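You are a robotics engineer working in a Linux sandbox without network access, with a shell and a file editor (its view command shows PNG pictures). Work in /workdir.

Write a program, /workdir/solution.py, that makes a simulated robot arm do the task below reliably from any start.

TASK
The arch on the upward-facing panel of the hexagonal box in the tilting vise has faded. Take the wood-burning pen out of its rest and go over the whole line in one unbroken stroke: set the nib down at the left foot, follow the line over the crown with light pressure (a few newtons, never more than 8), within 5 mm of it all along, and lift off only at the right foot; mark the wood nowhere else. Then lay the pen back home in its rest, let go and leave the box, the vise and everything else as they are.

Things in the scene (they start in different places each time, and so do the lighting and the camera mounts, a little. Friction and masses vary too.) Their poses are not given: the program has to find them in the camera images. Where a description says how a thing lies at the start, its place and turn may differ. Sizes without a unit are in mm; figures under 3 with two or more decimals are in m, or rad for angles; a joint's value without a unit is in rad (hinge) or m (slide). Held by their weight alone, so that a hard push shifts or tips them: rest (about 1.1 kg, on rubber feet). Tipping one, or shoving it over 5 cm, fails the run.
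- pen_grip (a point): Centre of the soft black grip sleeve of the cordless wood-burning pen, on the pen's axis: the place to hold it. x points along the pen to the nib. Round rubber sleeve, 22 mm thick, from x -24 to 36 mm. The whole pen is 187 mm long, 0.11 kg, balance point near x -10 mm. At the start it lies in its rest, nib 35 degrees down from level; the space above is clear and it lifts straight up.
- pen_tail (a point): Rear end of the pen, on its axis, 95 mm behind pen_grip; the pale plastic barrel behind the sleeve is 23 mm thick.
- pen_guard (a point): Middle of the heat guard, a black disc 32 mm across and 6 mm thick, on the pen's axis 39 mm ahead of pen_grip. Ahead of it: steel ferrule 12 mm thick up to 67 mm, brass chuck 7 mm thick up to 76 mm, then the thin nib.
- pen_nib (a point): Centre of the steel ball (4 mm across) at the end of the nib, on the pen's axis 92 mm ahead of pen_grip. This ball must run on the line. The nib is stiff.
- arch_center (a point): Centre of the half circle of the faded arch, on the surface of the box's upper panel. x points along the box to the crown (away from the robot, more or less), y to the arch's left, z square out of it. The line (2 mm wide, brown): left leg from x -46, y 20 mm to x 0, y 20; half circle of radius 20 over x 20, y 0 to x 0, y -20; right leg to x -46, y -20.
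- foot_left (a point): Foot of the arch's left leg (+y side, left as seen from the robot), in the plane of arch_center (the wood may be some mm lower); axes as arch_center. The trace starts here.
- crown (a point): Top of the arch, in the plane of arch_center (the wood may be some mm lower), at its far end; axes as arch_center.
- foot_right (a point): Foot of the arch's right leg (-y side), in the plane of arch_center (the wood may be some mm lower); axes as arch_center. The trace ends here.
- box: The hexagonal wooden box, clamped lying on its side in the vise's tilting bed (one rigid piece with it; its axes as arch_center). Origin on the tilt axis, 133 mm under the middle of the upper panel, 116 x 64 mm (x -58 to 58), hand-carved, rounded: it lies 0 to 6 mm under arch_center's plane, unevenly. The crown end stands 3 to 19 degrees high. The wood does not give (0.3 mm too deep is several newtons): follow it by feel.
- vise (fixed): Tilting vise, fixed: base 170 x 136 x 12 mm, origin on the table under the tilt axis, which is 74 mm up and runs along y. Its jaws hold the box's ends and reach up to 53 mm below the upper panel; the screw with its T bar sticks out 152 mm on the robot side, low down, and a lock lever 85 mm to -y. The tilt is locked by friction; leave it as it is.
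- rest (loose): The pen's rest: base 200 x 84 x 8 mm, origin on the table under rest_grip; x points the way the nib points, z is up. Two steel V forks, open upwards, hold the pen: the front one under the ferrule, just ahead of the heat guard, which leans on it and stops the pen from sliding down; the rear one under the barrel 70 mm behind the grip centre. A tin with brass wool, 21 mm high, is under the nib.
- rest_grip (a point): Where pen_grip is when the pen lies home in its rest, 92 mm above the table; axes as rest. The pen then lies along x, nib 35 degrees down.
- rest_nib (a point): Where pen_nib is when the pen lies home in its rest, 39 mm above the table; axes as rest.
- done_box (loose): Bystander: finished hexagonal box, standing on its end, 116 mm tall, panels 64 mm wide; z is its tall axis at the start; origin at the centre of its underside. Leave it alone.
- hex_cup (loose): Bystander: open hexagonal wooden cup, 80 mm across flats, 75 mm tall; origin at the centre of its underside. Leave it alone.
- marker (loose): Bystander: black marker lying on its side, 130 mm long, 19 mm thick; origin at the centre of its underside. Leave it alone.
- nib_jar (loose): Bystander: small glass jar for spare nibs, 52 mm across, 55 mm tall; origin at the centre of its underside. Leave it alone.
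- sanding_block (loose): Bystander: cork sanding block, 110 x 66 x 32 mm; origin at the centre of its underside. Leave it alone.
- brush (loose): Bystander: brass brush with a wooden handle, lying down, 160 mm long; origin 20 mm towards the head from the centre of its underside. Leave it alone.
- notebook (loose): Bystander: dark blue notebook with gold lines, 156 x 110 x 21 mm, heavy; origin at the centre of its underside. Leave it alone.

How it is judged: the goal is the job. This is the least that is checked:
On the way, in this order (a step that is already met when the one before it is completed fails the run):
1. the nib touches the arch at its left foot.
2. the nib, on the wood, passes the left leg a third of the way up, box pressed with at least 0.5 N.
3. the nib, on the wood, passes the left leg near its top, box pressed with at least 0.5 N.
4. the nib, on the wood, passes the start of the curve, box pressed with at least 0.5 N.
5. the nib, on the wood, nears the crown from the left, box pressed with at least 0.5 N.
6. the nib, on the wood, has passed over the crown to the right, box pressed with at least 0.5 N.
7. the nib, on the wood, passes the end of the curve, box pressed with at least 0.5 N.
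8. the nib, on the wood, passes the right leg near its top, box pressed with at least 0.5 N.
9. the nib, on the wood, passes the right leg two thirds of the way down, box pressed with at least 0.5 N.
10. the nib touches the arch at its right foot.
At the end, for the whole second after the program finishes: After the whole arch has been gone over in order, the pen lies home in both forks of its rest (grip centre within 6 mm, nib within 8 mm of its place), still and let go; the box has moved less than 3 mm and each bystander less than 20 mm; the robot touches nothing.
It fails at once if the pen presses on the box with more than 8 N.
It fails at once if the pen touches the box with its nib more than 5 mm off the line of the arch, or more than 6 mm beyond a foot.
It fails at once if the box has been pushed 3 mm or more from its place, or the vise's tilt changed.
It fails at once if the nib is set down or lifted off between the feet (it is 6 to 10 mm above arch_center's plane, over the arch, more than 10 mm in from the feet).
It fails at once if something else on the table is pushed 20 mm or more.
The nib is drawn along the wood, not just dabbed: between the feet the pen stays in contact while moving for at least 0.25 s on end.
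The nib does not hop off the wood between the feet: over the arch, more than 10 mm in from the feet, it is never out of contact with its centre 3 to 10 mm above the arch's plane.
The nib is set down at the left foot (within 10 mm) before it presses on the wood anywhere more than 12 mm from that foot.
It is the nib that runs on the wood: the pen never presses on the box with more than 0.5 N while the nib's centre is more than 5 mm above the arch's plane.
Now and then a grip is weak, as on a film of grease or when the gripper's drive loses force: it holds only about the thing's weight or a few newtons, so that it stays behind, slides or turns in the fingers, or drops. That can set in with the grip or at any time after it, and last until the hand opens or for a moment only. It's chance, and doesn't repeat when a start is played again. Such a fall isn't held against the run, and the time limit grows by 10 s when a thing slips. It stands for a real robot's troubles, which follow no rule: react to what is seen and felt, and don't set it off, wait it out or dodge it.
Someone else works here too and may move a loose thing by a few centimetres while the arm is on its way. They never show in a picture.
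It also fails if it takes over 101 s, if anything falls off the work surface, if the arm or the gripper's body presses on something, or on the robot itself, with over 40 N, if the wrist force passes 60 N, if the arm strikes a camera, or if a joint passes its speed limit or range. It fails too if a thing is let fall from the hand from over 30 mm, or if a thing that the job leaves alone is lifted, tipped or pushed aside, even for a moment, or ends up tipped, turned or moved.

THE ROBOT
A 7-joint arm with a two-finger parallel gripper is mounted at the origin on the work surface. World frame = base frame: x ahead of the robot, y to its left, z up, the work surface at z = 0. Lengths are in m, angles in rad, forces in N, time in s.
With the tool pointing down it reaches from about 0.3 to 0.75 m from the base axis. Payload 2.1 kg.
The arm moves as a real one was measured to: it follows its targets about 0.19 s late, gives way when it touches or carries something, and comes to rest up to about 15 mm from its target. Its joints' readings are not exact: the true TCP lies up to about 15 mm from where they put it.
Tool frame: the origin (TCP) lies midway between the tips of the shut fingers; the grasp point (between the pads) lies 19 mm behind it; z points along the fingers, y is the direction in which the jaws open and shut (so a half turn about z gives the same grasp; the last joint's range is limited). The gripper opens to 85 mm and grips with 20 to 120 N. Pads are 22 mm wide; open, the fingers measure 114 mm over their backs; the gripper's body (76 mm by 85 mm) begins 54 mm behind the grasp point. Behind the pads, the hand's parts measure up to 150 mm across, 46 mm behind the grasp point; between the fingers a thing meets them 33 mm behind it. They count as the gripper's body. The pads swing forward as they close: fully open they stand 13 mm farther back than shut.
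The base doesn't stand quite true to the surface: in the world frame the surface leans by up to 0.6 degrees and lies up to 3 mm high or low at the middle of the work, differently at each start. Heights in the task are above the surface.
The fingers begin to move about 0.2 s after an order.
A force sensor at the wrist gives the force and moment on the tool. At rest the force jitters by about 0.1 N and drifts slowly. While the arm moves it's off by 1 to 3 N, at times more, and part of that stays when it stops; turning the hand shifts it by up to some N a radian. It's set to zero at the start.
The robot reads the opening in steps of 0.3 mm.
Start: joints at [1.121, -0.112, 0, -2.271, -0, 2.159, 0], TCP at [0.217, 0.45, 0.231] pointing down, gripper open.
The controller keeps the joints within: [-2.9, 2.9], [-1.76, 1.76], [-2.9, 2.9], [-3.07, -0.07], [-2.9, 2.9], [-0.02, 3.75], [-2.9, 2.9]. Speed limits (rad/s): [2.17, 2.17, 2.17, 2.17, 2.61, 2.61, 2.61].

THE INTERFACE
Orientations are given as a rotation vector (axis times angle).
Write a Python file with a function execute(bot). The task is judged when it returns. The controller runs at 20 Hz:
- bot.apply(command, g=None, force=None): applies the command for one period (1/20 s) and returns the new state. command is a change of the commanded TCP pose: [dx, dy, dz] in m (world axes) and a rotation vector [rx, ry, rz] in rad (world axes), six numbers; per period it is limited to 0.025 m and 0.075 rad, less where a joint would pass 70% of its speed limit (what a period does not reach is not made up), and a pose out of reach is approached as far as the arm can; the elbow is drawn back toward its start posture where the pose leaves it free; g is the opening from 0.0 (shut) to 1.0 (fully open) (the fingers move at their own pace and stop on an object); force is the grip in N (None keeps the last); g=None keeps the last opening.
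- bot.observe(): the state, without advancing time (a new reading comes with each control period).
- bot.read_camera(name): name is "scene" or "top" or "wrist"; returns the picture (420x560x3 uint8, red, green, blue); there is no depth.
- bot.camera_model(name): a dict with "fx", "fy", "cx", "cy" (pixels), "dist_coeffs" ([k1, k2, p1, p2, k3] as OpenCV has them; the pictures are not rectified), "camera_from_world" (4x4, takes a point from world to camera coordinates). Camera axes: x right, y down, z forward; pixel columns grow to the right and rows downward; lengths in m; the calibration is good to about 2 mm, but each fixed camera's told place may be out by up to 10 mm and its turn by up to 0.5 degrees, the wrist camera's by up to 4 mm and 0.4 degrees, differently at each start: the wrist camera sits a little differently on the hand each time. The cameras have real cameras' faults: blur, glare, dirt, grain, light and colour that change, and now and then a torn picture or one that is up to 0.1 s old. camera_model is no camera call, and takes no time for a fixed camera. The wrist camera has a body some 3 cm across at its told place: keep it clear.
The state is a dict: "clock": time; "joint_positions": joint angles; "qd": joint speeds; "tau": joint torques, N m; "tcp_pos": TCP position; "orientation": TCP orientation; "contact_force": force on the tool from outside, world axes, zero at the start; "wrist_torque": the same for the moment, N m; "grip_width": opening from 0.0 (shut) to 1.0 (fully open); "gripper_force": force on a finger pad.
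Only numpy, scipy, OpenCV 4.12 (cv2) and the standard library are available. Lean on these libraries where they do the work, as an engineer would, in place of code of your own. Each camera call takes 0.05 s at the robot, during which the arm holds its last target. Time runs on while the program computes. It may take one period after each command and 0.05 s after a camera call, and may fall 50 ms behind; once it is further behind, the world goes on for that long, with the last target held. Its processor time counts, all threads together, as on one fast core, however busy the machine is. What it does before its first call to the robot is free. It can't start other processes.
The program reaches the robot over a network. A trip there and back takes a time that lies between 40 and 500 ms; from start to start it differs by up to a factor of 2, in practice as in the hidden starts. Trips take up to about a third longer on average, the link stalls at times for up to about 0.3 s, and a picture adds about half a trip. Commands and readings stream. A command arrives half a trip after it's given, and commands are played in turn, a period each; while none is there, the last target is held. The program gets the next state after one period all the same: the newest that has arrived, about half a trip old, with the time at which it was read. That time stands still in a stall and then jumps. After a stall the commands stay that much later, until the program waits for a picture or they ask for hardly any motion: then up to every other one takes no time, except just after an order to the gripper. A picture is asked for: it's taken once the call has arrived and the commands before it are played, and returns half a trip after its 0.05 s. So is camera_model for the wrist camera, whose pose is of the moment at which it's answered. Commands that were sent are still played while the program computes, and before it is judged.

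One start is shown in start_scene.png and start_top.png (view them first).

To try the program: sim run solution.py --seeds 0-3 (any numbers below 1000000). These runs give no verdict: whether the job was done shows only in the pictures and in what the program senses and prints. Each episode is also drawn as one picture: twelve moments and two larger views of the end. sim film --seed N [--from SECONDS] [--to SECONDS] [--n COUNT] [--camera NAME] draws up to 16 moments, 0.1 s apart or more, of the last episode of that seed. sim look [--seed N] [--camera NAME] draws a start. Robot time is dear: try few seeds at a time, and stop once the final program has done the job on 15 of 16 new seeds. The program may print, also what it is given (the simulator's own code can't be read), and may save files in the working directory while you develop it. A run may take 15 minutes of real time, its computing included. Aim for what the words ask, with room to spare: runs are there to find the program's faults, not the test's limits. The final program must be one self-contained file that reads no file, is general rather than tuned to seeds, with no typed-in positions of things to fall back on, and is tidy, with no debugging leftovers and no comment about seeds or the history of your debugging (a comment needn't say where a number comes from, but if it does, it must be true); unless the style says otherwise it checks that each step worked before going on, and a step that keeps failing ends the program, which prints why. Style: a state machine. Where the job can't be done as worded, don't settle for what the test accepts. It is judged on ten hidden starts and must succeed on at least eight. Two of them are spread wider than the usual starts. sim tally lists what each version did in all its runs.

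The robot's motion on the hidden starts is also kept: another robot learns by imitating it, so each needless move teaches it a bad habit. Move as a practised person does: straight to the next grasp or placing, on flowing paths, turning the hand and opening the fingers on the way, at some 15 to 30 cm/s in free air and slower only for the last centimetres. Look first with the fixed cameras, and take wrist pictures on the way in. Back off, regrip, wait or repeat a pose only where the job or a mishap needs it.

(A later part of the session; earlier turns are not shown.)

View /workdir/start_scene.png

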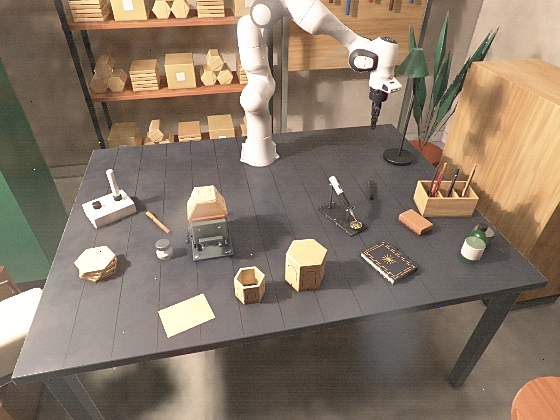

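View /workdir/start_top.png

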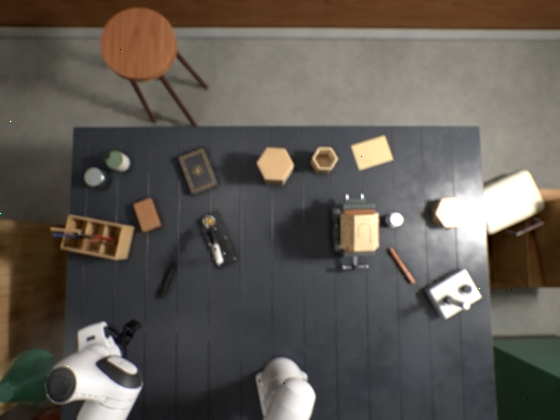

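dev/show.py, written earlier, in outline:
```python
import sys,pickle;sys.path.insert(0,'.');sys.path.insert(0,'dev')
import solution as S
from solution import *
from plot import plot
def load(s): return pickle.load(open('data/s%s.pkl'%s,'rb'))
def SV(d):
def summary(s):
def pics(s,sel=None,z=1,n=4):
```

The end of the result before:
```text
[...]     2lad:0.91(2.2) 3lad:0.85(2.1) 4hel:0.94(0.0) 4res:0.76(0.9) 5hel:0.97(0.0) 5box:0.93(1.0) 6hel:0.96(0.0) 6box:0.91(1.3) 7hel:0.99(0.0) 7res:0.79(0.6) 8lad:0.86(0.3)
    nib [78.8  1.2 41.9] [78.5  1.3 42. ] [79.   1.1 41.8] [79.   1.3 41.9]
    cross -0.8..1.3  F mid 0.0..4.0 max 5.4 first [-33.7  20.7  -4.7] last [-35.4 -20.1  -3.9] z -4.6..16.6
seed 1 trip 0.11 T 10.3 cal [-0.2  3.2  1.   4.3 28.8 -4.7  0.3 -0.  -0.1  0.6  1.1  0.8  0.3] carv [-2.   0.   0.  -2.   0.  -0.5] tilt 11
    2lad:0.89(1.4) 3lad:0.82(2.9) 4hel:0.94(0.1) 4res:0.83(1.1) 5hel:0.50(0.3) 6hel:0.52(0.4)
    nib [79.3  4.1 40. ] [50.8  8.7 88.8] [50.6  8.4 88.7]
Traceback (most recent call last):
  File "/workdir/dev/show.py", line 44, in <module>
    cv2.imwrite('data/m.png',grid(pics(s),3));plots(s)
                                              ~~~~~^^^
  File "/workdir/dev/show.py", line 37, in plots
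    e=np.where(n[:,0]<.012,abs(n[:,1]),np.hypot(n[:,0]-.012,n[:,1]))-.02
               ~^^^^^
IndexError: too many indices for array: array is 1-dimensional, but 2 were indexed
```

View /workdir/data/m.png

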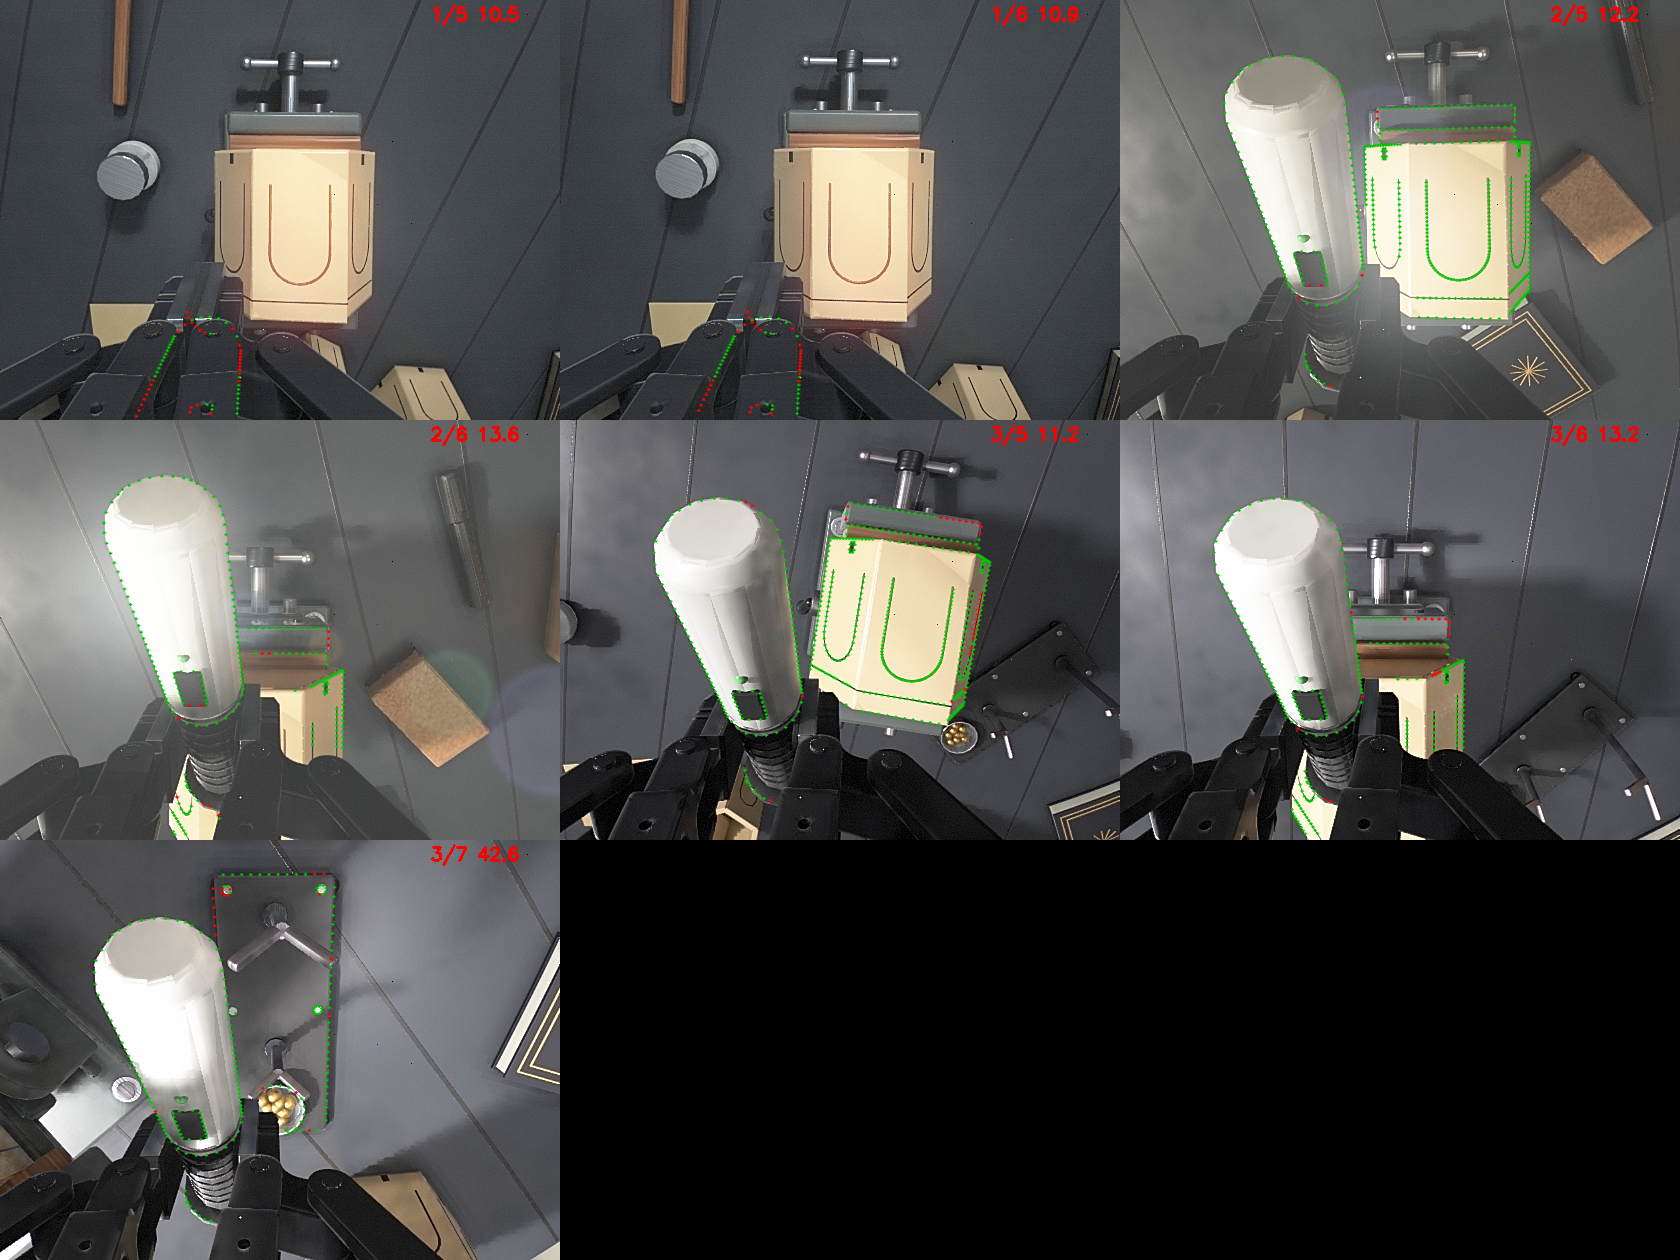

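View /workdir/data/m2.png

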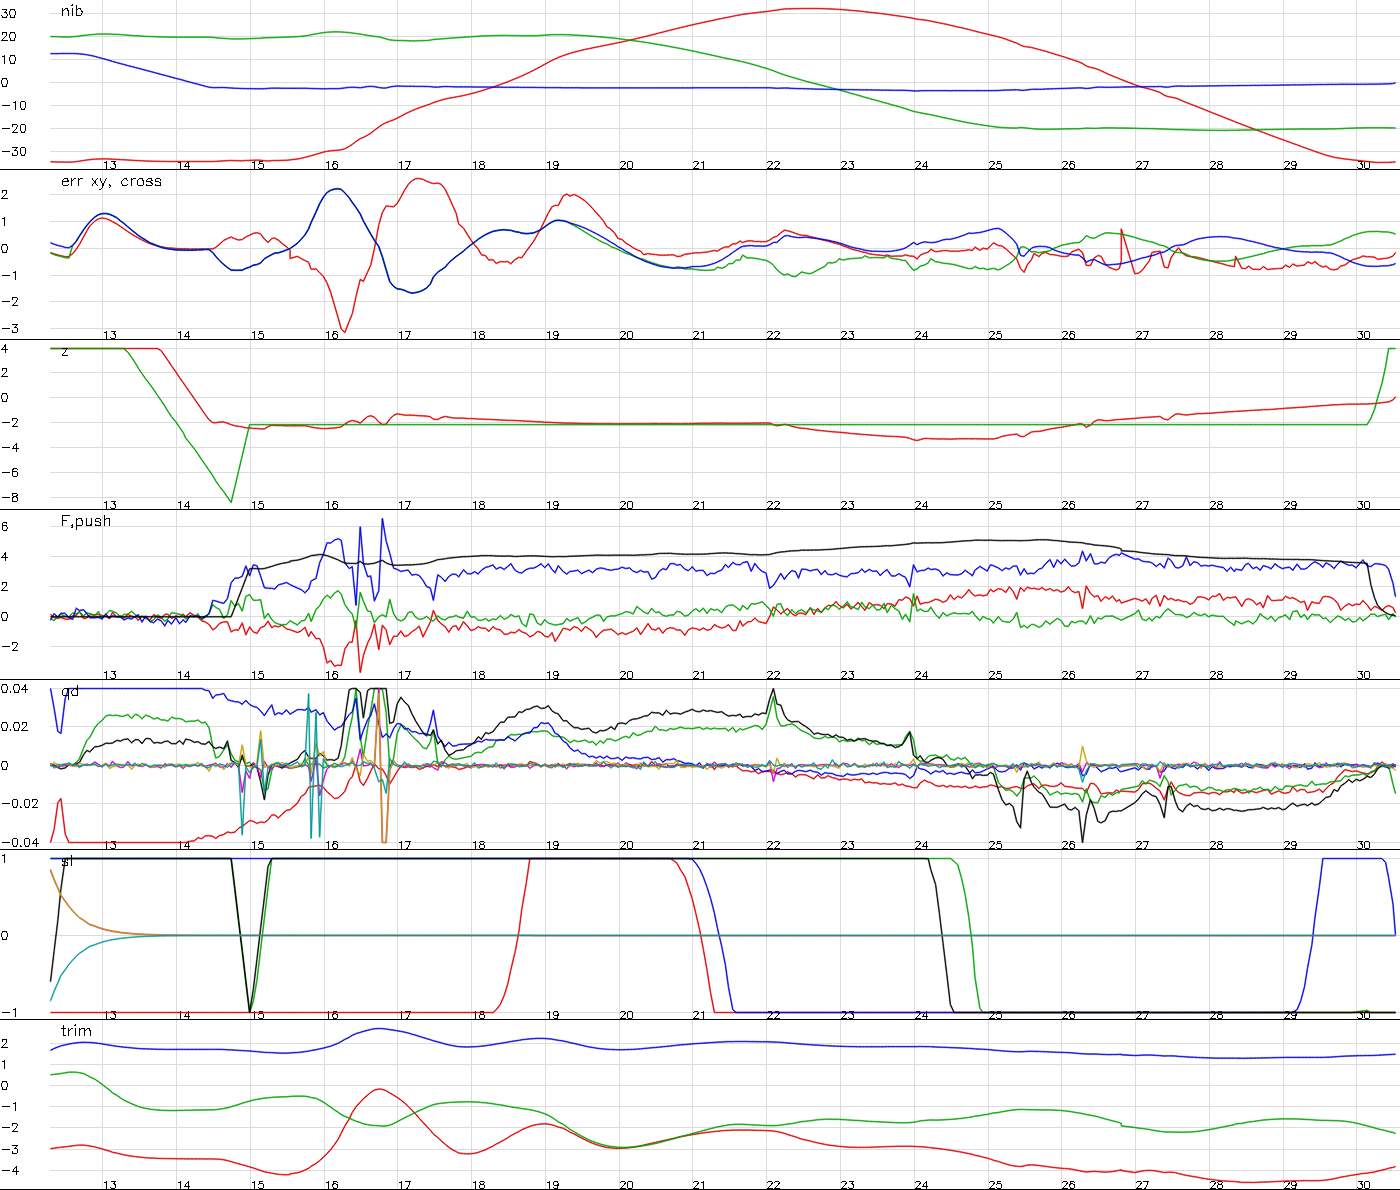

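```bash
cd /workdir; python3 -c "
import sys;sys.path.insert(0,'dev')
from show import *
I=[]
for s,a,b in((1,4.5,11),(2,7,18),(3,7,19)):
    L=[l for l in load(s)['log'] if a<l['clock']<b];g=lambda k:np.array([x[k] for x in L])
    plot(g('clock'),[('z',g('tcp_pos')[:,2]),('F',g('contact_force')),('M',np.clip(g('wrist_torque'),-.5,.5)),('grip',np.c_[np.clip(g('grip_width')*85,0,25)*4,g('gripper_force')])],f='data/m2.png',H=140,W=1400);I.append(cv2.imread('data/m2.png'))
cv2.imwrite('data/m.png',np.vstack(I));plots(3)
for s in (1,2): print([(round(l['clock'],2),round(l['grip_width']*85,1),round(l['gripper_force'])) for l in load(s)['log'][::2] if (5.8,7.8)[s-1]<l['clock']<(9.5,11)[s-1]])
"; sim film --seed 1 --from 6.3 --to 10 --n 12 --camera wrist
```

View /workdir/data/m.png

View /workdir/data/m2.png

View /workdir/pics/film_19_1.png

View /workdir/pics/film_19_2.png

```text
[(5.9, 55.9, 0), (5.99, 46.4, 0), (6.1, 30.3, 0), (6.2, 19.0, 108), (6.52, 21.6, 5), (6.62, 21.6, 4), (6.72, 21.6, 4), (6.81, 21.6, 4), (6.92, 21.6, 3), (7.02, 21.6, 2), (7.12, 9.2, 0), (7.22, 0.0, 0), (7.32, 0.0, 0), (7.42, 0.0, 0), (7.53, 0.0, 0), (7.62, 0.0, 0), (7.72, 0.0, 0), (7.82, 0.0, 0), (7.92, 0.0, 0), (8.03, 0.0, 0), (8.12, 0.0, 0), (8.22, 0.0, 0), (8.32, 0.0, 0), (8.43, 0.0, 0), (8.53, 0.0, 0), (8.62, 0.0, 0), (8.71, 0.0, 0), (8.82, 0.0, 0), (8.93, 0.0, 0), (9.03, 0.0, 0), (9.12, 0.0, 0), (9.22, 0.0, 0), (9.32, 0.0, 0), (9.42, 0.0, 0)]
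[(7.88, 55.9, 0), (7.97, 47.7, 0), (8.07, 33.0, 0), (8.18, 19.3, 101), (8.53, 21.1, 24), (8.62, 21.1, 24), (8.72, 21.1, 24), (8.82, 21.1, 24), (8.93, 19.8, 65), (9.02, 18.7, 108), (9.12, 18.7, 108), (9.22, 18.7, 108), (9.32, 18.7, 108), (9.43, 18.7, 108), (9.53, 18.7, 108), (9.62, 18.7, 108), (9.62, 18.7, 108), (9.82, 18.7, 108), (9.93, 18.7, 108), (10.03, 18.7, 108), (10.12, 18.7, 108), (10.22, 18.7, 108), (10.32, 18.7, 108), (10.42, 18.7, 108), (10.53, 18.7, 108), (10.62, 18.7, 108), (10.72, 18.7, 108), (10.82, 18.7, 108), (10.93, 18.7, 108)]
picture: /workdir/pics/part_2_1.png
```

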